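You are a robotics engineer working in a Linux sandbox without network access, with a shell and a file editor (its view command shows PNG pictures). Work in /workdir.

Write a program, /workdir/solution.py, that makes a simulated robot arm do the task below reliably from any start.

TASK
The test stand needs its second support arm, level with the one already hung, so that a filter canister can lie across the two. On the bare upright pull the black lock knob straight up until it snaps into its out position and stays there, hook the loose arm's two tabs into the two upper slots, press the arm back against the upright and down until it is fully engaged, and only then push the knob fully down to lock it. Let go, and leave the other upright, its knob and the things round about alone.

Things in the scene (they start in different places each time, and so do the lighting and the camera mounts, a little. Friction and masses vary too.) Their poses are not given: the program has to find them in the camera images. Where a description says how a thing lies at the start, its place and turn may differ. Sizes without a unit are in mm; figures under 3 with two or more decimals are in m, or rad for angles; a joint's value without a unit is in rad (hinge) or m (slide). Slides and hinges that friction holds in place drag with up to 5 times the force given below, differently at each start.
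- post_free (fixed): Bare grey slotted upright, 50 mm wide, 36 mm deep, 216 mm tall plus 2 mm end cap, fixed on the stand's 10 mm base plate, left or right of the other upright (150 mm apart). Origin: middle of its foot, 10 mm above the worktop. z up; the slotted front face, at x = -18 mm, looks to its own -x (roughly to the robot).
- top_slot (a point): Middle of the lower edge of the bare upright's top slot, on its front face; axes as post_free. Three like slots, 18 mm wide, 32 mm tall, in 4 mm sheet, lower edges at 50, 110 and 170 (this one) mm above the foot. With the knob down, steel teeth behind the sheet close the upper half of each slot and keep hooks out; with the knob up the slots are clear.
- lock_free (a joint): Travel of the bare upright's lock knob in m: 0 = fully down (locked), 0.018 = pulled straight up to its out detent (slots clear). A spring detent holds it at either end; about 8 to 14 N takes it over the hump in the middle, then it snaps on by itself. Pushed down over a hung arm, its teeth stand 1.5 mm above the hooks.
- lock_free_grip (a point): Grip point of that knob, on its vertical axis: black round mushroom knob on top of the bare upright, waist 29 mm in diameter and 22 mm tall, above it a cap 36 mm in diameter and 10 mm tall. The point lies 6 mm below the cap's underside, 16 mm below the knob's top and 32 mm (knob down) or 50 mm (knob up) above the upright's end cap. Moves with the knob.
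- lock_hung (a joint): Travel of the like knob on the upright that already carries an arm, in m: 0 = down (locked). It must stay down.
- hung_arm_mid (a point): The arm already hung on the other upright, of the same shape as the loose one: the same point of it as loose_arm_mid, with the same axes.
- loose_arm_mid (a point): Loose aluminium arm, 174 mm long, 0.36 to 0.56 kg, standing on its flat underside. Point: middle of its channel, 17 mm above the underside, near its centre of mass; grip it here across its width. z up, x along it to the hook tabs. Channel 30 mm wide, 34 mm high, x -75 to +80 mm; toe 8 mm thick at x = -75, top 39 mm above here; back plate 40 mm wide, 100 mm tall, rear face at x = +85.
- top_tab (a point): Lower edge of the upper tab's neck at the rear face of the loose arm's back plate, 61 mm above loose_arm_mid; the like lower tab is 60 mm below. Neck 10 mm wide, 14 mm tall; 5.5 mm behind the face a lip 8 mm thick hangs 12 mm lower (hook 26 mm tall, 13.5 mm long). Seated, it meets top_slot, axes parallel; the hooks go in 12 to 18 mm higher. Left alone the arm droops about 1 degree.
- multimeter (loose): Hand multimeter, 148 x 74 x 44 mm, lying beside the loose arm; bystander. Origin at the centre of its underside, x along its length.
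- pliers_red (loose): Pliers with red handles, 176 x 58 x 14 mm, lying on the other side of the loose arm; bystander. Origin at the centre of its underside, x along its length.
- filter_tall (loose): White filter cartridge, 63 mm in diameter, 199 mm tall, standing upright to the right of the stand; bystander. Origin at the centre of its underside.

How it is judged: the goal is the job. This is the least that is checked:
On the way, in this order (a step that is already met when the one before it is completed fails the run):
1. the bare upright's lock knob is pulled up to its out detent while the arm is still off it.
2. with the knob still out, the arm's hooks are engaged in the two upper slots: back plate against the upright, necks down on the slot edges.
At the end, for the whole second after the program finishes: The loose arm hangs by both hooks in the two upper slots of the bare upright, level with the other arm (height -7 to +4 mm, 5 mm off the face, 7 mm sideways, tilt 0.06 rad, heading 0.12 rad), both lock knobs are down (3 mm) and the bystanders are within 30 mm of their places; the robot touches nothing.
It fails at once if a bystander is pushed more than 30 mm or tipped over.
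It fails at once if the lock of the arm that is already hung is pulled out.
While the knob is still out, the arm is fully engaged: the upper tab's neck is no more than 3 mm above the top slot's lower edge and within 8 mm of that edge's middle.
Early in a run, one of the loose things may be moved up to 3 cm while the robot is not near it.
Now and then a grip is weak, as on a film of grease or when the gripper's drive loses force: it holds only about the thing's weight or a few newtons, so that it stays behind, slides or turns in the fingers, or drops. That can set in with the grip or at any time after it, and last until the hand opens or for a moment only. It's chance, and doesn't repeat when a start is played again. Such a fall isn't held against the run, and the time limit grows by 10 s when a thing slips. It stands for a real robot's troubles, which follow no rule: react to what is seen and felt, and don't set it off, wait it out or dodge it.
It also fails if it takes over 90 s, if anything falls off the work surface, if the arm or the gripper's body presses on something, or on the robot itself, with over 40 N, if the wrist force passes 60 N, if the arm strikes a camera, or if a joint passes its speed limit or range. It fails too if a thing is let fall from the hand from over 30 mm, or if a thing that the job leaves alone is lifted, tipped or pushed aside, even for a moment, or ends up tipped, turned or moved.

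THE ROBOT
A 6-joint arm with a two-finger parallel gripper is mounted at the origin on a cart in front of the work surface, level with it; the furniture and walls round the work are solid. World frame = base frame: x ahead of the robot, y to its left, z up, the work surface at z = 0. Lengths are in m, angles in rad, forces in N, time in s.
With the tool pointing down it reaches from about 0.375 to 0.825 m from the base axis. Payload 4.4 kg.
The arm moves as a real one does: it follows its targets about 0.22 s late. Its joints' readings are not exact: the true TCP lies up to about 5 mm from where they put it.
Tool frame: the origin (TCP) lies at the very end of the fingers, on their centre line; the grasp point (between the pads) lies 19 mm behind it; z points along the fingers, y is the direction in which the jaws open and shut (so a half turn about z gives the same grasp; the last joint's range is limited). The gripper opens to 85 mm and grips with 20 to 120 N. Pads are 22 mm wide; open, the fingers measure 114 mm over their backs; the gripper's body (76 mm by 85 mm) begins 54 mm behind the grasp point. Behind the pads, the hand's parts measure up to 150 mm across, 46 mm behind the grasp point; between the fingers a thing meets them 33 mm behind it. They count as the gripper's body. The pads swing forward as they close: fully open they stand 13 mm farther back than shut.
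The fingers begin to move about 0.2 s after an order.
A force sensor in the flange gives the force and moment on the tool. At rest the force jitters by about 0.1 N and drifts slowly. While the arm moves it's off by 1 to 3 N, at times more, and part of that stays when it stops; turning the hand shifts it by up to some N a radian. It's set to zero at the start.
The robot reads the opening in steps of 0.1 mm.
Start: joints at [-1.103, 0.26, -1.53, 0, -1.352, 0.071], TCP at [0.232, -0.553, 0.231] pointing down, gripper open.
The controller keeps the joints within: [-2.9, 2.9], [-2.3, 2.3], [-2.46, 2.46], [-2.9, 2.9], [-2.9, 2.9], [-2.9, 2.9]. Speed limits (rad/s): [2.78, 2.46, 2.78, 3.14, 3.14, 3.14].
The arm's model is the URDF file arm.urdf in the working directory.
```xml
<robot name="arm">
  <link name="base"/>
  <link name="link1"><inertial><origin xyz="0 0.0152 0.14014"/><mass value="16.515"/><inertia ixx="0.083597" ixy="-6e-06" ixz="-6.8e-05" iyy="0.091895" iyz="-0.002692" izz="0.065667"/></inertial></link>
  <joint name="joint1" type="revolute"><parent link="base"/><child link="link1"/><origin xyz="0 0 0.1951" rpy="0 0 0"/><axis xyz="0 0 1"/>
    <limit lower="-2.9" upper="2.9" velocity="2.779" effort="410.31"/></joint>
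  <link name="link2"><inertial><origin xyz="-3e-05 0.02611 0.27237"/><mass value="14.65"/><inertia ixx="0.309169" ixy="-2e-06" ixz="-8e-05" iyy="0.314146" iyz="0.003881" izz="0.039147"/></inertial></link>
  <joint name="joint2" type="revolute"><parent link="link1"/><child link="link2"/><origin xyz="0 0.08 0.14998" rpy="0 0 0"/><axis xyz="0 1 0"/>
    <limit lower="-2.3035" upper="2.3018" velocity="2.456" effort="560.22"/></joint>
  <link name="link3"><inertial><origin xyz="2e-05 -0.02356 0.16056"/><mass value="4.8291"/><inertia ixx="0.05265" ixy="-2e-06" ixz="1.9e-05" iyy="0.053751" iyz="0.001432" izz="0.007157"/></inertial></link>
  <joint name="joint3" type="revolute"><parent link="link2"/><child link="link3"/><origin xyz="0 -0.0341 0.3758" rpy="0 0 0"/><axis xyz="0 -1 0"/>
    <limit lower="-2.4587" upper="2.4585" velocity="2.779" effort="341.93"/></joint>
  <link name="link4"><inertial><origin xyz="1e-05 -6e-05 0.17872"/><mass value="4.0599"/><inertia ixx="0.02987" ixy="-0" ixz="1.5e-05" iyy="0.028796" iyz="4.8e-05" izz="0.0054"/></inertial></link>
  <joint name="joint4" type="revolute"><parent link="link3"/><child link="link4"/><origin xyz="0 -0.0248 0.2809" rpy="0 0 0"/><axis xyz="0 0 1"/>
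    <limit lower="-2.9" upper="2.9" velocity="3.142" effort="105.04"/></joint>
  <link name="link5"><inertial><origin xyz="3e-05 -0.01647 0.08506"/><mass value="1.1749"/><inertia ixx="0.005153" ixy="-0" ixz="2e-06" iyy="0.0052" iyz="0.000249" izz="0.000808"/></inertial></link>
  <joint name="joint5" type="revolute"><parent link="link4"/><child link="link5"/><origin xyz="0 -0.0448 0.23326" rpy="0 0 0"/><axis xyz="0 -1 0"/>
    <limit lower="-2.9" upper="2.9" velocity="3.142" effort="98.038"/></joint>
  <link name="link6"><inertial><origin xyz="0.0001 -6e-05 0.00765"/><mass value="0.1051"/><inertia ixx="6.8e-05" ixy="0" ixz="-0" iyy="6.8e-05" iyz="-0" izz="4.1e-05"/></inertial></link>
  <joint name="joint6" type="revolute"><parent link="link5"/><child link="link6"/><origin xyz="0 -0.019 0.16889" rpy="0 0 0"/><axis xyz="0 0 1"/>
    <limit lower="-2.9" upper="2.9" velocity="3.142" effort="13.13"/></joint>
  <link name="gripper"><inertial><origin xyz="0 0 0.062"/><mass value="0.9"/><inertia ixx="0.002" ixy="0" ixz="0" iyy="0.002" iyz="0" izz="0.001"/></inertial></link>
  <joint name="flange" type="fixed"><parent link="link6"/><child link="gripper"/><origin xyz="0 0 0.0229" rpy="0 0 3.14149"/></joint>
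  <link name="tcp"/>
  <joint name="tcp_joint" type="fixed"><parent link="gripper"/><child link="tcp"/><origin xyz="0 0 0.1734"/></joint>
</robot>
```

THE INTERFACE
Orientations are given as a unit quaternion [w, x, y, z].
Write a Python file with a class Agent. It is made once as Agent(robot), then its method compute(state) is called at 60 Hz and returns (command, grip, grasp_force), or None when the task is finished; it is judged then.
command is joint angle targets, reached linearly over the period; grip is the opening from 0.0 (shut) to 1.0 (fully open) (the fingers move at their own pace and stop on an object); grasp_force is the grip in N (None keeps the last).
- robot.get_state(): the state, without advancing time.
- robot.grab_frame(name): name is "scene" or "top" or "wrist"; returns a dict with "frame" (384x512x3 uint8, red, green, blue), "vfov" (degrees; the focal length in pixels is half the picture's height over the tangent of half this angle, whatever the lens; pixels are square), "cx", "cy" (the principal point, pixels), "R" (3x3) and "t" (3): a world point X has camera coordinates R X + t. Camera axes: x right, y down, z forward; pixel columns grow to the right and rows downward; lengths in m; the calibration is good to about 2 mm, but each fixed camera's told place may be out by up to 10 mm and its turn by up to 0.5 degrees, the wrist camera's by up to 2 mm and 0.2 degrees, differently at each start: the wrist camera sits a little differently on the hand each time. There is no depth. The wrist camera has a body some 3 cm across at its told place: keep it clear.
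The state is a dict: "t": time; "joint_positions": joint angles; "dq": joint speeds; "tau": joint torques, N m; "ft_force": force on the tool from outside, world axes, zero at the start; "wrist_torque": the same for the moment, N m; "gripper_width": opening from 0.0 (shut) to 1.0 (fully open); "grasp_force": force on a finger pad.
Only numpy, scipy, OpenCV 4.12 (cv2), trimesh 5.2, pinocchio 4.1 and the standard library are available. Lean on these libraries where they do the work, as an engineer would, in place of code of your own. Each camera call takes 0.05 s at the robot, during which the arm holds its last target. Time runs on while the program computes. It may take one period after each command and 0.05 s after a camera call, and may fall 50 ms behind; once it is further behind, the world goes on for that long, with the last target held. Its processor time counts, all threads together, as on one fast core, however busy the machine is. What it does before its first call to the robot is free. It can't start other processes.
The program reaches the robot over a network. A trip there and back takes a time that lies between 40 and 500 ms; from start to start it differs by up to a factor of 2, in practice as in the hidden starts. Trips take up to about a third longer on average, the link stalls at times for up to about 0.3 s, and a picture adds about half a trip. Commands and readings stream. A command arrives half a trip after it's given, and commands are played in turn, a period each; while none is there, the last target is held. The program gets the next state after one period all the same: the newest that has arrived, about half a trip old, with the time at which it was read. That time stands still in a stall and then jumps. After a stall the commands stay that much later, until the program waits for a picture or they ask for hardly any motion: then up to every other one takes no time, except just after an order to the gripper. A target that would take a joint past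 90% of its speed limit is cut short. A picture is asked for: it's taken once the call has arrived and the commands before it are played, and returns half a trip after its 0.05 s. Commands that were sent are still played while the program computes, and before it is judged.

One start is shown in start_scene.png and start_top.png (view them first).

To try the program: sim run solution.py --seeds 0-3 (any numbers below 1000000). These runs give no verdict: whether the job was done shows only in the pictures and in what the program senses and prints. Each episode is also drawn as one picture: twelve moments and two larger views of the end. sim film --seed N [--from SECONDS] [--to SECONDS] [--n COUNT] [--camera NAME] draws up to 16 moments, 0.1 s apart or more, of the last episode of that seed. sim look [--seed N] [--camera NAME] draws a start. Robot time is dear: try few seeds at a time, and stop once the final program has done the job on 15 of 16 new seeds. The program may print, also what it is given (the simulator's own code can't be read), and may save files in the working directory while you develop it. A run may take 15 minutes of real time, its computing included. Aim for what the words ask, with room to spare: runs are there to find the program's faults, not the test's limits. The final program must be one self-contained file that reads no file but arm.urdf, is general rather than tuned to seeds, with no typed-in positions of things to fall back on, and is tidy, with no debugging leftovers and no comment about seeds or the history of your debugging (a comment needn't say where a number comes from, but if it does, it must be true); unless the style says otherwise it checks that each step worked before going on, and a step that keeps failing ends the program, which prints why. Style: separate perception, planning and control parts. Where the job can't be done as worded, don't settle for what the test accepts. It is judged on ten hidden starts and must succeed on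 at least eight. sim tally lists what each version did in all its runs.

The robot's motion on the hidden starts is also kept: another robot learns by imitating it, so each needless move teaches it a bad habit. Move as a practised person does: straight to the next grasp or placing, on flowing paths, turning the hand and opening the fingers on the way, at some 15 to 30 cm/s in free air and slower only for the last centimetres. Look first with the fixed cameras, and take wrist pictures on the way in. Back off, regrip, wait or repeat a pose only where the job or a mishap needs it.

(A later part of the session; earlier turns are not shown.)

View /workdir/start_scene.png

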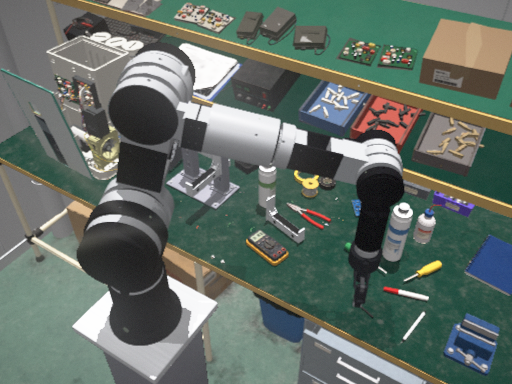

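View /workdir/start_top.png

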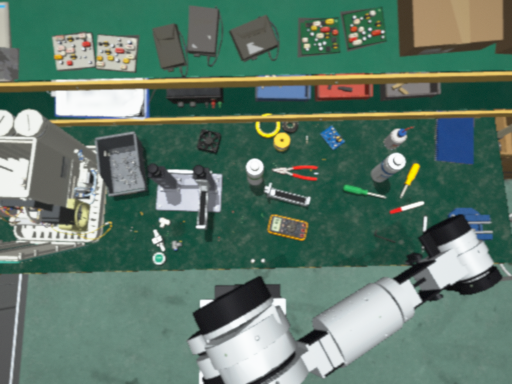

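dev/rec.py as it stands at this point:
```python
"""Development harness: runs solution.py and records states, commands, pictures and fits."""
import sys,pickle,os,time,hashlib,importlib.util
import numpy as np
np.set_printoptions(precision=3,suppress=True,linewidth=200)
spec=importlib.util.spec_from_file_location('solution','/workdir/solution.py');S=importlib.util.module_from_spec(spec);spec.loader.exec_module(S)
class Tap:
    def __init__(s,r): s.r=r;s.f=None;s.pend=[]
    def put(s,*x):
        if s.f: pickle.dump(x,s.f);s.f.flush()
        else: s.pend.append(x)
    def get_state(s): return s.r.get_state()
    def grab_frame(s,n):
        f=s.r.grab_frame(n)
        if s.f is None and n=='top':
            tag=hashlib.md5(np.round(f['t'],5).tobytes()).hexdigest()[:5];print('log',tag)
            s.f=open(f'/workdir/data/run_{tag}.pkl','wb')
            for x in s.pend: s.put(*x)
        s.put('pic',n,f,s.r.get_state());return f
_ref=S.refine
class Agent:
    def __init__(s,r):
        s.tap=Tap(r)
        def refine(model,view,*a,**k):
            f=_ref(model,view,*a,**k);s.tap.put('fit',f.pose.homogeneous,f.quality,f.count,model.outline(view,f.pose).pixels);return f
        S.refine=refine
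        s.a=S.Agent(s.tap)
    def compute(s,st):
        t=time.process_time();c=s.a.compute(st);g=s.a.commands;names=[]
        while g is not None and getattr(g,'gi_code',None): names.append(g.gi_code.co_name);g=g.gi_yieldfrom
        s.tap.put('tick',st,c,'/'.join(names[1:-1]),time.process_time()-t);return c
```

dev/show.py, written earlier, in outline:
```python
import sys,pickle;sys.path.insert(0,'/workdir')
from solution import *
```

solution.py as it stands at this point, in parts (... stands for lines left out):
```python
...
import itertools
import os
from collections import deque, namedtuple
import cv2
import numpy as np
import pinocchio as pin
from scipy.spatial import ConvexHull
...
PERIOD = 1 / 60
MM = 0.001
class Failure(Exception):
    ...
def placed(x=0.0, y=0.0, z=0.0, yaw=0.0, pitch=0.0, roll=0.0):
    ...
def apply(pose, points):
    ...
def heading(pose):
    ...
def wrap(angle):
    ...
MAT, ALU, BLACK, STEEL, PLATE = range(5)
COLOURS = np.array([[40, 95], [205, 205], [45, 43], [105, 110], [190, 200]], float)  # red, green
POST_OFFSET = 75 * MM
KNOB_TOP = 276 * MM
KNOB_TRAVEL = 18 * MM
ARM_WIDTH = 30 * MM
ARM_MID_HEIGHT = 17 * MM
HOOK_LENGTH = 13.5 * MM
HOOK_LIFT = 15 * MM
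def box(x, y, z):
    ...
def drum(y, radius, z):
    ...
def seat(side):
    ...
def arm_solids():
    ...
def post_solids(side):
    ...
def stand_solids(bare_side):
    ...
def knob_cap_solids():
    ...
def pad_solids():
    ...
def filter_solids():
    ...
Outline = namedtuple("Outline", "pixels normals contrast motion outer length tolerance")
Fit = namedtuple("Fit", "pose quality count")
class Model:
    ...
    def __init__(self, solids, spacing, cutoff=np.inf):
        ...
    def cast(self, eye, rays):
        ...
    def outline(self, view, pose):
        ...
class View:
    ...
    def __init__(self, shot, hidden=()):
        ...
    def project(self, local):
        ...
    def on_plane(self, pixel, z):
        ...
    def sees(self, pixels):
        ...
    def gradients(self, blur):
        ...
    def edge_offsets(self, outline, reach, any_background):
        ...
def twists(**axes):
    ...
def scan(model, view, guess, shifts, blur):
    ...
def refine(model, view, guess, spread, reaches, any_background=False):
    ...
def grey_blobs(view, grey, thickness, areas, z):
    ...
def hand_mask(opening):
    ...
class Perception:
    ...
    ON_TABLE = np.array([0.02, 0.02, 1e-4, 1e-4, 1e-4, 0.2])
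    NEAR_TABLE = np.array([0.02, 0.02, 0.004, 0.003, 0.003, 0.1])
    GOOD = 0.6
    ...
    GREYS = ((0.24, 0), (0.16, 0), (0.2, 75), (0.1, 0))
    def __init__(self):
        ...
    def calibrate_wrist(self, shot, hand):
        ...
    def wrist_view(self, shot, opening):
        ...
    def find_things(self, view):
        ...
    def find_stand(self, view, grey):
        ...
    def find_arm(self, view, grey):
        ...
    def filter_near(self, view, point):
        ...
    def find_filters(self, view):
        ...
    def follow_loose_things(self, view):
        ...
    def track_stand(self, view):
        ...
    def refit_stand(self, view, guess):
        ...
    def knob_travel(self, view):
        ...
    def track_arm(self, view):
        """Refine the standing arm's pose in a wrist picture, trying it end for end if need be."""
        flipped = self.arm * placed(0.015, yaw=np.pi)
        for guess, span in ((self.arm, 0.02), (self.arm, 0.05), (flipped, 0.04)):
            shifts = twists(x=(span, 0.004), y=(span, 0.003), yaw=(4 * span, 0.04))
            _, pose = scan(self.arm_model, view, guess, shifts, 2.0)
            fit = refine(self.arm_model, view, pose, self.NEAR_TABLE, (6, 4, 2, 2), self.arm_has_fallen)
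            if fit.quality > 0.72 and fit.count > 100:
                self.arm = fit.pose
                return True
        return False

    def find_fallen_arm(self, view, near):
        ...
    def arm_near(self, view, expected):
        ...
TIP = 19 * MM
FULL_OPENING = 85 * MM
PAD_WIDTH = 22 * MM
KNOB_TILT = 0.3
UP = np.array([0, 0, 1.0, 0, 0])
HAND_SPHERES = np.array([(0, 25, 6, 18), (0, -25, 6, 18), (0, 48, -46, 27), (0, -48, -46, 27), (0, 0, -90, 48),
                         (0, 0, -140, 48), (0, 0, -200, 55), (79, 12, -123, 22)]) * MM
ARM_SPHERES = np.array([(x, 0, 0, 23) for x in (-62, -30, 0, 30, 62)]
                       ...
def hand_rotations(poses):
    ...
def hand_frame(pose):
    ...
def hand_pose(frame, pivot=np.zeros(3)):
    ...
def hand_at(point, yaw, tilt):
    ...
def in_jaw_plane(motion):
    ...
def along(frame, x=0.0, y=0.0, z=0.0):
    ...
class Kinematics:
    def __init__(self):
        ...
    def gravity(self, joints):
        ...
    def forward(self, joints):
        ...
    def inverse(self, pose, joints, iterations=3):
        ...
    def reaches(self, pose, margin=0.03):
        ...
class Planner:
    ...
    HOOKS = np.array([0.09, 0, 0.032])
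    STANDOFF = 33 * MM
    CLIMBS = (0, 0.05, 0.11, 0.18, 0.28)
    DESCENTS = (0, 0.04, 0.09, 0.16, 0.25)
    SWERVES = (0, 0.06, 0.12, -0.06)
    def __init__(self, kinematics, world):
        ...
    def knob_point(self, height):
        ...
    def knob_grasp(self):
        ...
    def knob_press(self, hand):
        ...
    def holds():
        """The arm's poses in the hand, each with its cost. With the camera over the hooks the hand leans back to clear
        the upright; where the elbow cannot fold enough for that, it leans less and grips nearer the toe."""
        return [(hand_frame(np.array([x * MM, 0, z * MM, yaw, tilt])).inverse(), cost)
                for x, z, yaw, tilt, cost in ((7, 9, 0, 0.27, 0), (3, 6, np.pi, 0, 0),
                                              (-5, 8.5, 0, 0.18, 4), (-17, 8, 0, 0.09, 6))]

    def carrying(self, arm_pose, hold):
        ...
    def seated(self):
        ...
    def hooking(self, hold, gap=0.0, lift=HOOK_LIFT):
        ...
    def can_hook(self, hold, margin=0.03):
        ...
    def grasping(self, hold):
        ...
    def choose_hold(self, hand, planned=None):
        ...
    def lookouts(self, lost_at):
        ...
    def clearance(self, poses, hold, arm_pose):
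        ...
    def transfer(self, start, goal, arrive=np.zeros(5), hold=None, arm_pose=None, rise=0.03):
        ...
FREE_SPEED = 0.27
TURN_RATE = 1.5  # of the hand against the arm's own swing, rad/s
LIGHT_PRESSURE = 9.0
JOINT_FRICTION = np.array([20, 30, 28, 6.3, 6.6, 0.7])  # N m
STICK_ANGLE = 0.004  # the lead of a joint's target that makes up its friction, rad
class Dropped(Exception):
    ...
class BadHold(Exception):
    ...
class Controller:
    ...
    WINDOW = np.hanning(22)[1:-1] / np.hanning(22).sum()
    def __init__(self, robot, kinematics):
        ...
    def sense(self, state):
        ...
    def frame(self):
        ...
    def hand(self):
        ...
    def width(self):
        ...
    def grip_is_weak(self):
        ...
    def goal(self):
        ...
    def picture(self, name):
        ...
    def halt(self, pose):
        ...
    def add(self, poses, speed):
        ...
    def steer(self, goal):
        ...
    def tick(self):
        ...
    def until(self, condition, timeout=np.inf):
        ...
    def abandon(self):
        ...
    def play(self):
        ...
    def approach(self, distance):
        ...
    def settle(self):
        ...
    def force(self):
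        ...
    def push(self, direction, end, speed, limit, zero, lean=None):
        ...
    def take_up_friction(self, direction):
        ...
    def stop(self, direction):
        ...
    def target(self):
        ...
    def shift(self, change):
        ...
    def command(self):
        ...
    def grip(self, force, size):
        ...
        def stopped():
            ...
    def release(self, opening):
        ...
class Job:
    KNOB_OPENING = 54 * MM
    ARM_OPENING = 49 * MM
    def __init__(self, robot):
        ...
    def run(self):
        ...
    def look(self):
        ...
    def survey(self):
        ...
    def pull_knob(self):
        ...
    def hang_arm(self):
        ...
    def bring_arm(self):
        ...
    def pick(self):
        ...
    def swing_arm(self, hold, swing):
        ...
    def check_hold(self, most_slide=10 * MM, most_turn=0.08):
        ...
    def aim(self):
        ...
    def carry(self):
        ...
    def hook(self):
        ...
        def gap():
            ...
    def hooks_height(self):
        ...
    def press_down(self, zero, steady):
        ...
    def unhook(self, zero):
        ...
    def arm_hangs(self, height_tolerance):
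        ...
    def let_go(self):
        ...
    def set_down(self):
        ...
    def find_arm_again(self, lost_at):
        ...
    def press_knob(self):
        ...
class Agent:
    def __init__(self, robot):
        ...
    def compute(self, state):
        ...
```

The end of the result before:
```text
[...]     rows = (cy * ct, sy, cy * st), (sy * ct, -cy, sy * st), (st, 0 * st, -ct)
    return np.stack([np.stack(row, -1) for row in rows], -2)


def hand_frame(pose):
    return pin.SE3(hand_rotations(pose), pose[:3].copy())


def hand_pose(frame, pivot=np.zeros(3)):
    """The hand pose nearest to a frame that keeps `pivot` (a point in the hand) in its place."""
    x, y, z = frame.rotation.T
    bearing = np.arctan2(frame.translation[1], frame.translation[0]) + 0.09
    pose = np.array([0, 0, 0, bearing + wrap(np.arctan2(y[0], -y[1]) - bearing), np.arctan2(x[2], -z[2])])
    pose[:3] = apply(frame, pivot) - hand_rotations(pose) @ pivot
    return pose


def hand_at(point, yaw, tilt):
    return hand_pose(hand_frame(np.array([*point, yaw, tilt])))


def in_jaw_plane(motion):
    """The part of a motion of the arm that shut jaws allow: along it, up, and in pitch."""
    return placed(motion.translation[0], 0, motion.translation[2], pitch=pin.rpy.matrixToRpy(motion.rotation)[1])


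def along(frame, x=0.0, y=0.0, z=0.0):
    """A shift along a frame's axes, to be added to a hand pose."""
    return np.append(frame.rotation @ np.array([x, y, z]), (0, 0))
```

```bash
cd /workdir && sim run dev/rec.py --seeds 403 | tee /tmp/o; tag=$(grep -o 'log [0-9a-f]*' /tmp/o | cut -d' ' -f2); python dev/show.py $tag 11.7 13.3 2 | sed -n '/pick/,$p' | head -90
```

```text
seed 403: stopped at 12.76 s: the force at the wrist passed 60 N (12.76 s, 0.42 s of it while the program computed)
  peaks (forces smoothed over 0.04 s; joint_speed as a share of its limit): {'wrist_N': 70.73, 'joint_speed': 0.24}
  printed:
    log ee6af
    The knob is 18 mm out.
seed 403 drawn, picture: /workdir/pics/film_225_403.png
1 run
8.61 hang_arm/bring_arm/pick/approach/until [0.594 0.287 0.29  0.178 0.298] [-0.   0.4 -0.6] F [ 0.4 -8.6 -2.5] M [-0.41  0.24 -0.2 ] w 43.2 g 0 cpu 115
  PIC 5 wrist 11.4083
     fit [ 0.48  -0.183  0.013] [-0.001 -0.    -2.889] 0.87 171
11.26 hang_arm/bring_arm/pick/approach/until [ 0.475 -0.11   0.154  0.24   0.04 ] [ -5.3 -58.9 -54.3] F [ 0.1 -9.3 -1.5] M [-0.42  0.03 -0.09] w 54.0 g 0 cpu 55
11.72 hang_arm/bring_arm/pick/approach/until [ 0.473 -0.17   0.098  0.248  0.007] [  4.4 -13.7 -38.5] F [ 0.4 -8.6 -0.3] M [-0.41 -0.02 -0.1 ] w 49.4 g 0 cpu 0
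11.76 hang_arm/bring_arm/pick/approach/until [ 0.474 -0.172  0.095  0.249  0.008] [  3.4 -11.3 -39.7] F [ 0.9 -8.1  1.2] M [-0.42 -0.04 -0.09] w 49.0 g 0 cpu 0
11.79 hang_arm/bring_arm/pick/approach/until [ 0.475 -0.174  0.092  0.249  0.009] [  2.3  -9.  -40.3] F [ 0.8 -8.8  0.6] M [-0.42 -0.03 -0.09] w 49.0 g 0 cpu 0
11.82 hang_arm/bring_arm/pick/approach/until [ 0.476 -0.176  0.088  0.249  0.009] [  1.3  -6.9 -40.5] F [ 0.9 -9.5  1. ] M [-0.42 -0.05 -0.09] w 49.0 g 0 cpu 0
11.86 hang_arm/bring_arm/pick/approach/until [ 0.477 -0.178  0.084  0.249  0.008] [  0.6  -5.2 -40.1] F [ 1.  -9.8  0.8] M [-0.43 -0.06 -0.08] w 49.0 g 0 cpu 0
11.88 hang_arm/bring_arm/pick/approach/until [ 0.477 -0.179  0.08   0.25   0.007] [  0.2  -4.1 -40.6] F [ 1.9 -9.1  0.5] M [-0.43 -0.07 -0.09] w 49.0 g 0 cpu 0
11.92 hang_arm/bring_arm/pick/approach/until [ 0.477 -0.18   0.075  0.25   0.005] [ -0.1  -3.  -39.5] F [ 1.  -9.4  0.7] M [-0.44 -0.06 -0.09] w 49.0 g 0 cpu 0
11.96 hang_arm/bring_arm/pick/approach/until [ 0.477 -0.181  0.069  0.25   0.003] [ -0.   -2.1 -36.8] F [ 1.6 -9.1 -0.6] M [-0.43 -0.08 -0.09] w 49.0 g 0 cpu 0
11.99 hang_arm/bring_arm/pick/approach/until [ 0.477 -0.182  0.063  0.251  0.001] [  0.3  -1.7 -35.2] F [ 1.2 -8.9 -0.4] M [-0.4  -0.03 -0.08] w 49.0 g 0 cpu 0
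12.03 hang_arm/bring_arm/pick/approach/until [ 0.477 -0.182  0.058  0.251 -0.001] [  0.4  -1.4 -33.4] F [ 1.5 -9.1  0.1] M [-0.42 -0.06 -0.09] w 49.0 g 0 cpu 0
12.06 hang_arm/bring_arm/pick/approach/until [ 0.477 -0.182  0.054  0.251 -0.002] [  0.4  -1.1 -31.4] F [ 1.3 -8.8  0.1] M [-0.4  -0.02 -0.08] w 49.0 g 0 cpu 1
12.09 hang_arm/bring_arm/pick/approach/until [ 0.477 -0.182  0.05   0.252 -0.002] [  0.1  -0.9 -29. ] F [ 1.2 -8.5  0.7] M [-0.4  -0.06 -0.07] w 49.0 g 0 cpu 0
12.12 hang_arm/bring_arm/pick/approach/until [ 0.478 -0.183  0.047  0.252 -0.002] [ -0.3  -0.7 -27.2] F [ 1.1 -8.9  1. ] M [-0.43 -0.06 -0.09] w 49.0 g 0 cpu 0
12.16 hang_arm/bring_arm/pick/approach/until [ 0.478 -0.183  0.042  0.252 -0.001] [ -1.1  -0.4 -23.4] F [ 1.4 -9.   0.7] M [-0.41 -0.05 -0.08] w 49.0 g 0 cpu 0
12.19 hang_arm/bring_arm/pick/approach/until [ 0.479 -0.183  0.039  0.252  0.   ] [ -1.8  -0.1 -20.4] F [ 1.1 -8.9 -0.1] M [-0.41 -0.05 -0.09] w 49.0 g 0 cpu 0
12.22 hang_arm/bring_arm/pick/approach/until [ 0.48  -0.183  0.037  0.252  0.001] [ -2.3   0.1 -18.2] F [ 1.2 -8.8  0. ] M [-0.43 -0.05 -0.1 ] w 49.0 g 0 cpu 0
12.26 hang_arm/bring_arm/pick/approach/until [ 0.48  -0.184  0.033  0.252  0.003] [ -3.    0.4 -14.7] F [ 1.4 -8.3 -0.7] M [-0.4  -0.07 -0.08] w 49.0 g 0 cpu 1
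12.29 hang_arm/bring_arm/pick/approach/until [ 0.481 -0.184  0.031  0.253  0.003] [ -3.4   0.5 -12.2] F [ 1.9 -8.7  0.1] M [-0.41 -0.06 -0.08] w 49.0 g 0 cpu 1
12.32 hang_arm/bring_arm/pick/approach/until [ 0.481 -0.184  0.029  0.252  0.004] [ -3.7   0.7 -10. ] F [ 1.5 -8.6  0.4] M [-0.4  -0.11 -0.09] w 49.0 g 0 cpu 0
12.36 hang_arm/bring_arm/pick/approach/until [ 0.481 -0.184  0.027  0.252  0.003] [-3.6  0.7 -7.9] F [ 0.8 -8.7  0. ] M [-0.41 -0.07 -0.09] w 49.0 g 0 cpu 0
12.38 hang_arm/bring_arm/pick/grip/until [ 0.481 -0.184  0.026  0.252  0.003] [-3.4  0.7 -7. ] F [ 1.1 -8.9 -0.3] M [-0.43 -0.07 -0.08] w 49.0 g 0 cpu 0
12.39 hang_arm/bring_arm/pick/grip/until [ 0.48  -0.184  0.025  0.252  0.003] [-3.2  0.6 -6.1] F [ 0.7 -8.9 -0.7] M [-0.4  -0.06 -0.09] w 49.0 g 0 cpu 0
12.42 hang_arm/bring_arm/pick/grip/until [ 0.48  -0.184  0.024  0.252  0.002] [-2.8  0.6 -5. ] F [ 1.4 -8.6 -0.6] M [-0.41 -0.06 -0.08] w 49.0 g 0 cpu 0
12.45 hang_arm/bring_arm/pick/grip/until [ 0.479 -0.184  0.022  0.252  0.002] [-2.2  0.4 -3.6] F [ 1.1 -8.7 -1. ] M [-0.41 -0.04 -0.08] w 49.0 g 0 cpu 0
12.48 hang_arm/bring_arm/pick/grip/until [ 0.479 -0.184  0.021  0.252  0.001] [-1.6  0.3 -2.6] F [ 1.  -9.  -0.3] M [-0.41 -0.04 -0.1 ] w 49.0 g 0 cpu 0
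12.52 hang_arm/bring_arm/pick/grip/until [ 0.478 -0.184  0.021  0.252  0.001] [-1.2  0.2 -2. ] F [ 0.9 -8.8 -0.5] M [-0.4  -0.02 -0.09] w 49.0 g 0 cpu 0
12.54 hang_arm/bring_arm/pick/grip/until [ 0.478 -0.183  0.02   0.252  0.001] [-0.9  0.2 -1.7] F [ 1.2 -8.6 -0.3] M [-0.41 -0.04 -0.08] w 49.0 g 0 cpu 0
12.58 hang_arm/bring_arm/pick/grip/until [ 0.478 -0.183  0.02   0.252  0.001] [-0.7  0.1 -1.4] F [ 1.4 -8.6 -0.3] M [-0.42 -0.04 -0.08] w 49.0 g 0 cpu 1
12.62 hang_arm/bring_arm/pick/grip/until [ 0.478 -0.183  0.02   0.252  0.001] [-0.7  0.1 -1.3] F [ 1.  -8.3 -0.1] M [-0.4  -0.05 -0.07] w 49.0 g 0 cpu 0
12.66 hang_arm/bring_arm/pick/grip/until [ 0.478 -0.183  0.02   0.252  0.001] [-0.7  0.2 -1.2] F [ 1.2 -8.5 -0.5] M [-0.41 -0.06 -0.07] w 47.6 g 0 cpu 0
12.68 hang_arm/bring_arm/pick/grip/until [ 0.478 -0.184  0.02   0.252  0.001] [-0.8  0.2 -1.2] F [ 1.2 -8.6 -0.3] M [-0.42 -0.04 -0.08] w 44.3 g 0 cpu 0
12.72 hang_arm/bring_arm/pick/grip/until [ 0.478 -0.184  0.02   0.252  0.002] [-0.9  0.2 -1.4] F [-10.    5.4  59. ] M [ 3.04  2.45 -0.04] w 38.7 g 29 cpu 0
```

```bash
cd /workdir && python dev/show.py ee6af | grep -E "PIC|fit" ; ls -t data/run_*.pkl | wc -l; cat > dev/zstat.py <<'E'
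import sys,glob,os;sys.path.insert(0,'/workdir/dev');from show import *
rows=[]
for f in sorted(glob.glob('/workdir/data/run_*.pkl'),key=os.path.getmtime):
    tag=f[-9:-4];L=load(tag);ph='';ev=[];
    for e in L:
        if e[0]=='tick': ph=e[3]
        elif e[0]=='pic': ev.append([e[1],ph,-e[2]['R'].T@e[2]['t'],None])
        elif e[0]=='fit' and ev and (ev[-1][3] is None or (e[2]>ev[-1][3][1] and e[3]>100)): ev[-1][3]=(e[1][:3,3],e[2],e[3])
    st=[v for v in ev if v[0]=='wrist' and 'pull_knob/approach' in v[1] and v[3]]
    a=[v for v in ev if v[0]=='wrist' and 'pick/approach' in v[1] and v[3]]
    b=[v for v in ev if v[0]=='wrist' and 'pick/grip' in v[1] and v[3]]
    if st and a and b: print(tag,'stand z %.1f'%(st[0][3][0][2]*1000),'far %.1f n%d camz %.0f'%(a[0][3][0][2]*1000-17,a[0][3][2],a[0][2][2]*1000),'near %.1f'%(b[0][3][0][2]*1000-17),'far-near',((a[0][3][0]-b[0][3][0])*1000).round(1))
E
python dev/zstat.py
```

View /workdir/pics/m.png

```text
  PIC 0 wrist 0.1167
     fit [ 0.231 -0.554  0.254] [ 3.142  0.001 -1.174] 0.6 216
  PIC 1 top 0.25
     fit [ 0.611  0.202 -0.   ] [-0.    -0.     0.162] 0.8 371
     fit [ 0.611  0.202 -0.   ] [-0.    -0.     0.163] 0.8 371
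     fit [ 0.61   0.201 -0.   ] [-0.    -0.     0.166] 0.57 394
     fit [ 0.482 -0.193  0.017] [-0.     0.    -2.897] 0.69 361
     fit [ 0.475 -0.195  0.017] [0.    0.    0.254] 0.6 344
     fit [0.313 0.302 0.017] [0.    0.    0.096] 0.27 329
  PIC 2 wrist 4.8083
     fit [ 0.608  0.214 -0.001] [ 0.001 -0.002  0.178] 0.92 186
  PIC 3 wrist 8.75
     fit [ 0.608  0.214 -0.001] [ 0.001 -0.002  0.178] 0.81 198
  PIC 4 top 8.8917
     fit [ 0.481 -0.193  0.017] [-0.     0.    -2.895] 0.74 361
  PIC 5 wrist 11.4083
     fit [ 0.48  -0.183  0.013] [-0.001 -0.    -2.889] 0.87 171
21
fa6a1 stand z 0.1 far -1.5 n321 camz 302 near -2.2 far-near [-1.2  1.4  0.7]
6d226 stand z 0.8 far -0.4 n318 camz 269 near -0.4 far-near [-0.3  1.4 -0.1]
327c3 stand z 2.8 far 0.4 n340 camz 293 near -1.0 far-near [0.9 0.9 1.4]
64d7d stand z 1.8 far -0.4 n279 camz 256 near 0.4 far-near [-1.4  1.7 -0.7]
f61d8 stand z 2.2 far -2.7 n230 camz 297 near -0.9 far-near [-1.4 -0.1 -1.8]
27082 stand z 1.8 far 0.1 n283 camz 269 near -0.3 far-near [-1.6  0.5  0.4]
802b9 stand z 0.9 far -1.6 n169 camz 267 near 1.6 far-near [-1.7  1.6 -3.2]
c6a9f stand z 1.4 far -0.6 n240 camz 269 near -0.3 far-near [-0.4  0.8 -0.2]
5be57 stand z 1.1 far -0.3 n299 camz 271 near -0.5 far-near [-1.4  0.1  0.2]
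0cbeb stand z 1.4 far -1.8 n184 camz 280 near -0.3 far-near [-0.3 -1.8 -1.5]
56d72 stand z 2.6 far 0.2 n302 camz 306 near -0.8 far-near [-0.6  1.9  1. ]
74eeb stand z 1.0 far -0.1 n281 camz 254 near 2.5 far-near [ 0.2  1.4 -2.6]
32dd2 stand z 2.1 far -0.3 n265 camz 305 near -0.8 far-near [2.3 0.7 0.5]
bef0e stand z 1.8 far -1.4 n292 camz 297 near -1.2 far-near [ 1.2 -1.3 -0.2]
fa1c7 stand z 2.1 far -1.3 n226 camz 291 near 1.1 far-near [ 1.5 -1.5 -2.4]
01d6f stand z 1.5 far -2.6 n289 camz 280 near 0.2 far-near [-2.2 -3.4 -2.8]
f6d70 stand z 1.0 far -1.9 n208 camz 275 near 0.3 far-near [-0.9  0.  -2.2]
9f288 stand z 1.4 far -2.4 n279 camz 288 near -0.2 far-near [-1.1 -1.1 -2.2]
16567 stand z 3.0 far 0.1 n310 camz 268 near -0.7 far-near [0.2 1.2 0.7]
98537 stand z 1.4 far 0.5 n273 camz 265 near 1.7 far-near [ 0.2 -0.2 -1.2]
```

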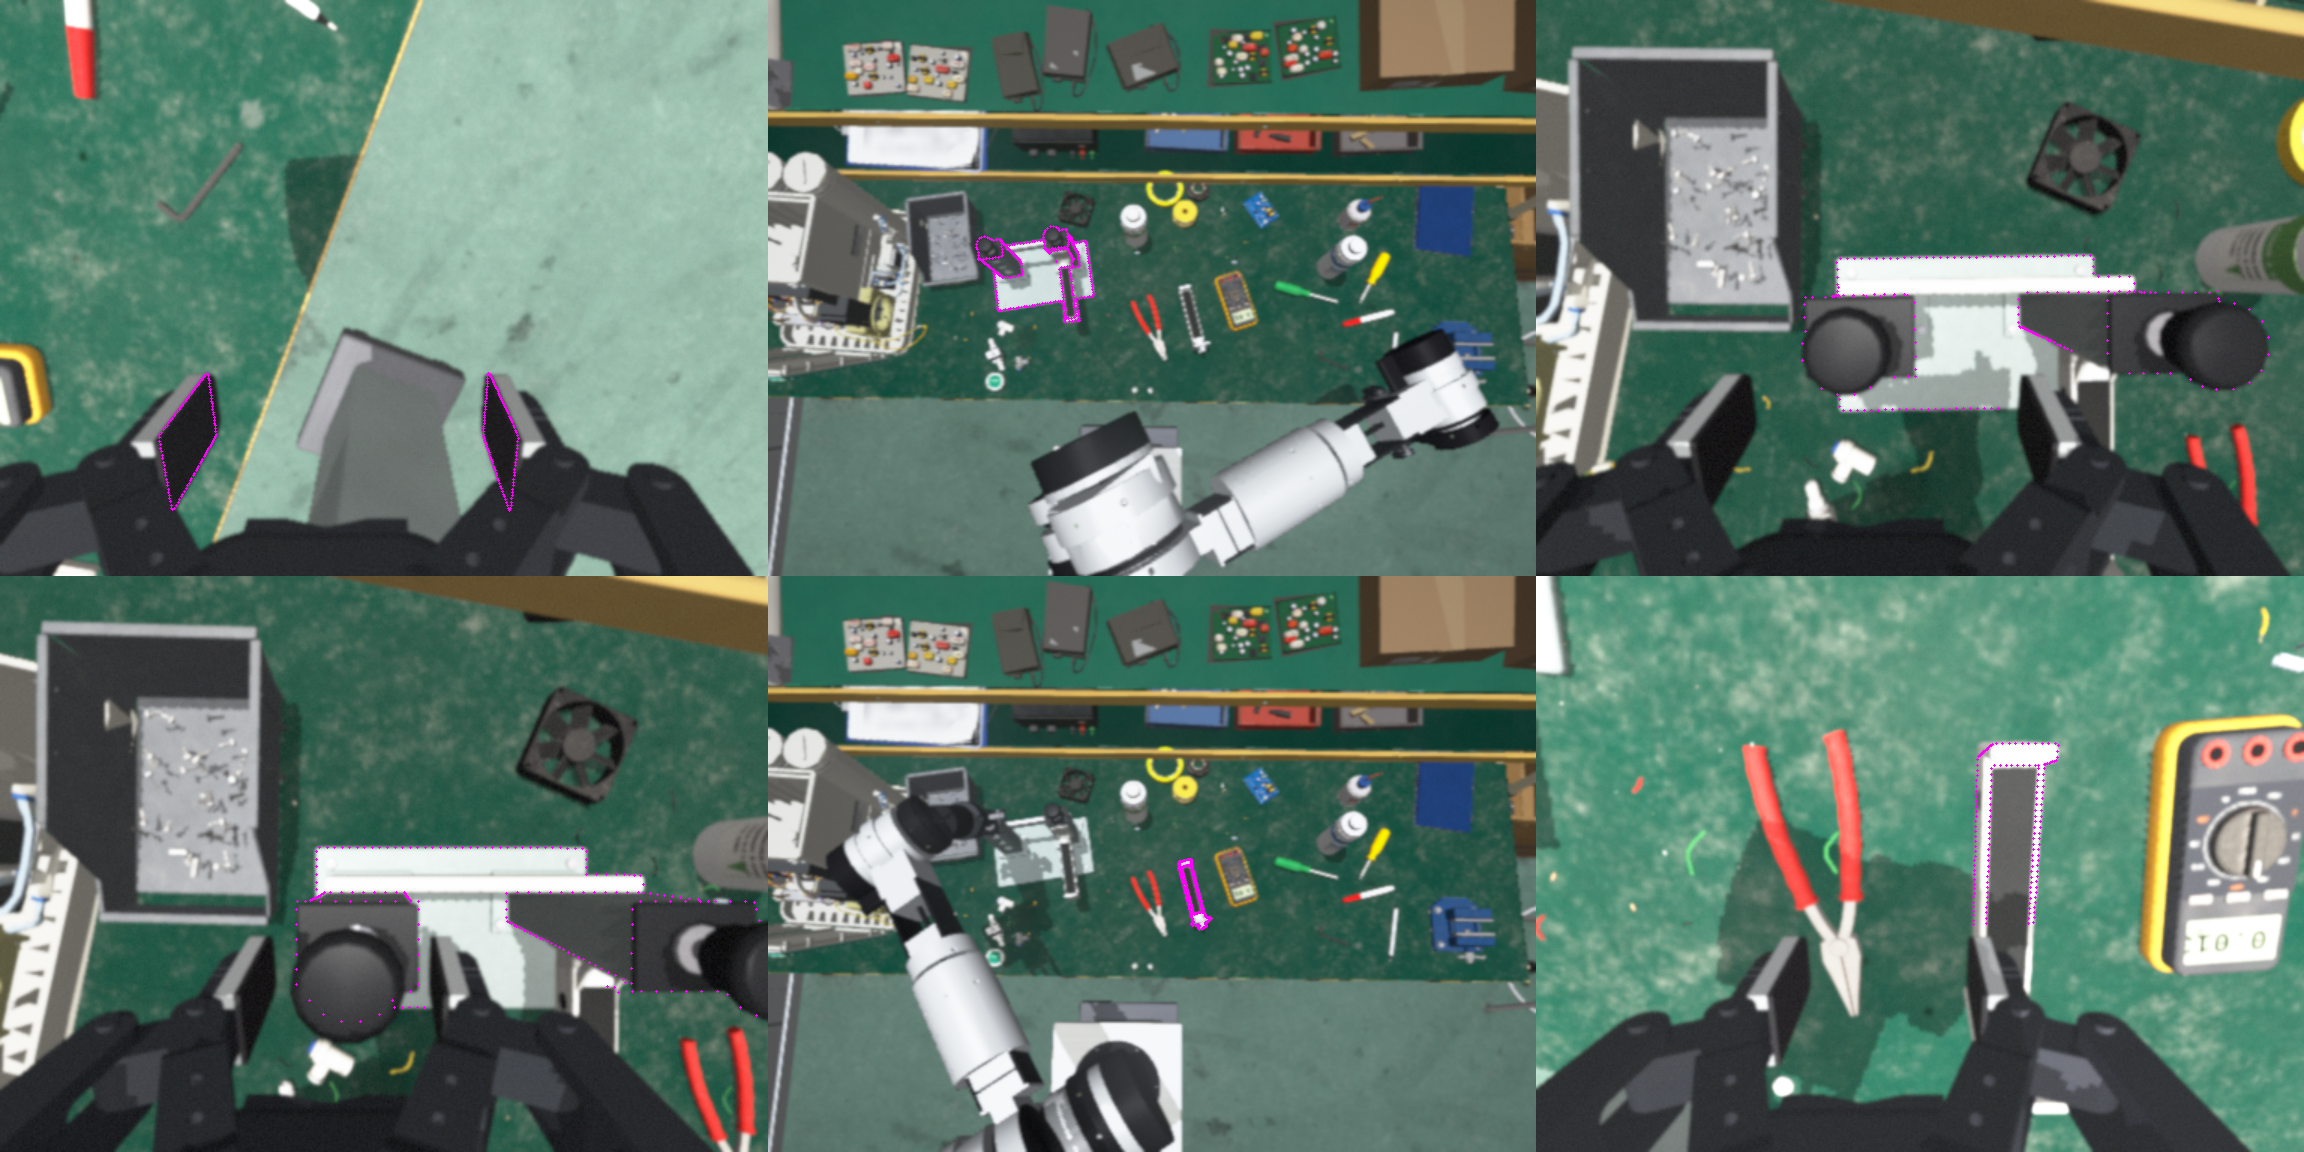

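```bash
cd /workdir && python - <<'E'
s=open('solution.py').read()
def rep(a,b):
    global s
    assert s.count(a)==1,a
    s=s.replace(a,b)
rep('''        """Refine the standing arm's pose in a wrist picture, trying it end for end if need be."""
''','''        """Refine the standing arm's pose in a wrist picture, trying it end for end if need be. With an end hidden by
        a finger its distance is uncertain, so it is never taken to stand below the worktop."""
''')
rep('''            if fit.quality > 0.72 and fit.count > 100:
                self.arm = fit.pose
''','''            if fit.quality > 0.72 and fit.count > 100:
                self.arm = placed(z=max(0, ARM_MID_HEIGHT - fit.pose.translation[2])) * fit.pose
''')
rep('''((7, 9, 0, 0.27, 0), (3, 6, np.pi, 0, 0),
                                              (-5, 8.5, 0, 0.18, 4), (-17, 8, 0, 0.09, 6))]''','''((7, 11, 0, 0.27, 0), (3, 8, np.pi, 0, 0),
                                              (-5, 10.5, 0, 0.18, 4), (-17, 10, 0, 0.09, 6))]''')
open('solution.py','w').write(s)
E
awk 'length>120' solution.py; cat dev/plan.py | head -40; python dev/plan.py | tail -15
```

```bash
cd /workdir && sim run dev/rec.py --seeds 403
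```

```text
from show import *
import glob,time,os
K=Kinematics();W=Perception();P=Planner(K,W)
class R:
    def get_state(s): return {'joint_positions':np.array([-1.103, 0.26, -1.53, 0, -1.352, 0.071])}
for f in sorted(glob.glob('data/start*')):
    v=View(pickle.load(open(f,'rb'))['top'])
    if not W.find_things(v): print(f,'NOT FOUND');continue
    def rep(c,hold=None,arm=None):
        C=Controller(R(),K);C.halt(c[0]);C.add(c,FREE_SPEED);c=np.array(C.queue);b=np.arctan2(c[0,1],c[0,0])
        q=K.inverse(c[0],np.array([b,-.1,-1.9,0,-1.2,b-c[0,3]]),10);Q=[]
        for p in c:q=K.inverse(p,q,4);Q.append(q)
        Q=np.array(Q);sp=(np.abs(Q[10:]-Q[:-10])*6/K.model.velocityLimit).max()
        return 'L%.2f/%.2f z%.2f cl%3.0f j3 %.2f j6 %.2f v%.2f'%(np.linalg.norm(np.diff(c[:,:3],axis=0),axis=1).sum(),np.linalg.norm((c[-1]-c[0])[:3]),c[:,2].max(),1000*P.clearance(c,hold,arm)[5 if hold is not None else 25:].min(),Q[:,2].min(),np.abs(Q[:,5]).max(),sp)
    try:
        g=P.knob_grasp()+.048*UP;t=time.process_time();hold=P.choose_hold(g);pk,sw=P.grasping(hold)
        c0=P.transfer(hand_pose(K.forward(R().get_state()['joint_positions'])),g-.01*UP,along(W.stand,-.12,0,.04))
        t=time.process_time();hold=P.choose_hold(g);pk,sw=P.grasping(hold);t0=time.process_time()
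        c1=P.transfer(g,pk+.05*UP,.08*UP,arm_pose=W.arm);t1=time.process_time()
        c2=P.transfer(pk+.045*UP,P.hooking(hold,P.STANDOFF),along(W.stand,-.04),hold);t2=time.process_time()
        st=P.hooking(hold,0,0);c3=P.transfer(st+.04*UP,P.knob_press(st)+.033*UP,.03*UP,arm_pose=P.seated())
        print(f[11:17],('A' if hold.rotation[0,0]<0 else 'B%.0f'%(100*hand_pose(hold.inverse())[4])),'%.3f'%W.stand.translation[0],'%5.2f'%sw,len(W.filters),'pick cl %3.0f %3.0f'%tuple(1e3*P.clearance(np.array([pk]),h,None)[0] for h in (None,hold)),rep(c1,None,W.arm),'|',rep(c2,hold),'|',rep(c3,None,P.seated())[-22:],'%.0f %.0f %.0f'%((t0-t)*1e3,(t1-t0)*1e3,(t2-t1)*1e3))
    except Failure as e: print(f,e)
xcfef4 B27 0.609  0.00 1 pick cl  54  18 L0.56/0.51 z0.33 cl 21 j3 -2.08 j6 1.24 v0.36 | L0.58/0.45 z0.22 cl 10 j3 -2.29 j6 1.23 v0.44 | j3 -1.96 j6 0.75 v0.25 9 32 68
xd18f0 A 0.632  0.00 2 pick cl  60  60 L0.58/0.54 z0.34 cl 15 j3 -1.89 j6 1.43 v0.37 | L0.58/0.47 z0.24 cl 10 j3 -1.92 j6 2.49 v0.24 | j3 -1.58 j6 2.60 v0.31 7 14 50
xdac9e B27 0.559  0.00 1 pick cl  91  91 L0.56/0.53 z0.33 cl 21 j3 -2.10 j6 1.77 v0.36 | L0.54/0.44 z0.22 cl 10 j3 -2.34 j6 1.76 v0.38 | j3 -2.22 j6 0.34 v0.25 9 18 65
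xdc435 B27 0.590  0.00 1 pick cl  97  97 L0.45/0.43 z0.34 cl 21 j3 -2.15 j6 0.42 v0.15 | L0.36/0.35 z0.14 cl 10 j3 -2.36 j6 0.59 v0.24 | j3 -2.18 j6 0.54 v0.25 18 25 10
xe3fca B27 0.597  0.00 1 pick cl  93  67 L0.37/0.35 z0.33 cl 21 j3 -2.08 j6 1.23 v0.32 | L0.21/0.20 z0.14 cl 10 j3 -2.29 j6 1.21 v0.56 | j3 -2.15 j6 0.03 v0.25 13 22 11
xe448d B27 0.592  0.00 1 pick cl  88  88 L0.41/0.38 z0.33 cl 21 j3 -2.15 j6 1.82 v0.46 | L0.26/0.25 z0.14 cl 10 j3 -2.35 j6 1.79 v0.62 | j3 -2.15 j6 0.28 v0.26 13 23 13
xec712 A 0.531  0.00 1 pick cl  56  56 L0.53/0.51 z0.33 cl 15 j3 -2.01 j6 1.67 v0.42 | L0.53/0.43 z0.22 cl 10 j3 -2.14 j6 2.84 v0.34 | j3 -2.03 j6 2.81 v0.28 9 13 52
xedbfb B27 0.608  0.00 1 pick cl 131 131 L0.50/0.47 z0.34 cl 21 j3 -2.05 j6 0.40 v0.16 | L0.42/0.39 z0.14 cl 10 j3 -2.36 j6 0.56 v0.29 | j3 -2.09 j6 0.51 v0.25 19 17 14
xefb7a B27 0.632  0.00 1 pick cl 112  96 L0.58/0.54 z0.33 cl 21 j3 -2.15 j6 0.71 v0.28 | L0.59/0.48 z0.22 cl 10 j3 -2.20 j6 0.94 v0.29 | j3 -1.86 j6 0.87 v0.25 9 23 57
xf282b B27 0.636  0.00 1 pick cl 111 111 L0.43/0.40 z0.33 cl 21 j3 -2.03 j6 2.16 v0.57 | L0.27/0.27 z0.14 cl 10 j3 -2.29 j6 2.14 v0.70 | j3 -2.08 j6 0.23 v0.26 11 14 7
xf6d70 A 0.585  0.00 1 pick cl   7   7 L0.55/0.50 z0.33 cl  7 j3 -2.12 j6 1.05 v0.37 | L0.55/0.44 z0.22 cl 10 j3 -2.12 j6 2.30 v0.34 | j3 -1.67 j6 2.45 v0.27 14 34 86
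xf8ef8 B27 0.631  0.00 1 pick cl  66  66 L0.41/0.38 z0.33 cl 21 j3 -1.83 j6 2.49 v0.63 | L0.30/0.29 z0.14 cl 10 j3 -2.25 j6 2.47 v0.72 | j3 -2.09 j6 0.43 v0.26 8 17 7
xfa1c7 B27 0.631 -0.21 1 pick cl 127 127 L0.47/0.45 z0.33 cl 20 j3 -1.75 j6 2.85 v0.62 | L0.36/0.36 z0.14 cl 10 j3 -2.21 j6 2.83 v0.72 | j3 -2.05 j6 0.26 v0.26 26 12 6
xfb041 A 0.642  0.00 2 pick cl  74  74 L0.62/0.57 z0.33 cl 17 j3 -1.91 j6 1.22 v0.34 | L0.63/0.53 z0.22 cl 10 j3 -1.93 j6 2.41 v0.30 | j3 -1.54 j6 2.52 v0.30 12 27 69
xfb2ae B27 0.636  0.00 1 pick cl  76  76 L0.42/0.40 z0.33 cl 21 j3 -1.84 j6 2.64 v0.63 | L0.31/0.31 z0.15 cl 10 j3 -2.26 j6 2.62 v0.72 | j3 -2.09 j6 0.46 v0.26 12 18 10
```

```text
seed 403: ran (52.32 s, 0.28 s of it while the program computed)
  peaks (forces smoothed over 0.04 s; joint_speed as a share of its limit): {'wrist_N': 48.62, 'joint_speed': 0.41}
  printed:
    log ee6af
    The knob is 19 mm out.
    The arm has slid 3 mm and turned 0.01 rad in the fingers.
    The arm has slid 3 mm and turned 0.01 rad in the fingers.
    The hooks did not engage; backing off.
    The arm has slid 2 mm and turned 0.01 rad in the fingers.
    The arm has slid 3 mm and turned 0.02 rad in the fingers.
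    The hooks did not engage; backing off.
    The arm has slid 4 mm and turned 0.01 rad in the fingers.
    The arm has slid 3 mm and turned 0.02 rad in the fingers.
    The hooks did not engage; backing off.
    The arm has slid 3 mm and turned 0.01 rad in the fingers.
    The arm has slid 4 mm and turned 0.02 rad in the fingers.
    The hooks did not engage; backing off.
    The arm has slid 3 mm and turned 0.02 rad in the fingers.
    The arm has slid 4 mm and turned 0.03 rad in the fingers.
    The hooks did not engage; backing off.
    The arm has slid 3 mm and turned 0.02 rad in the fingers.
    Setting the arm down to grip it again: its hooks do not go into the slots.
    Pressed the arm down to +0.1 mm from its seat; a stop was felt.
    Pushed the knob to +2.2 mm from fully down; a stop was felt.
    Done: the arm is hung and locked.
seed 403 drawn, picture: /workdir/pics/film_226_403.png
1 run
```

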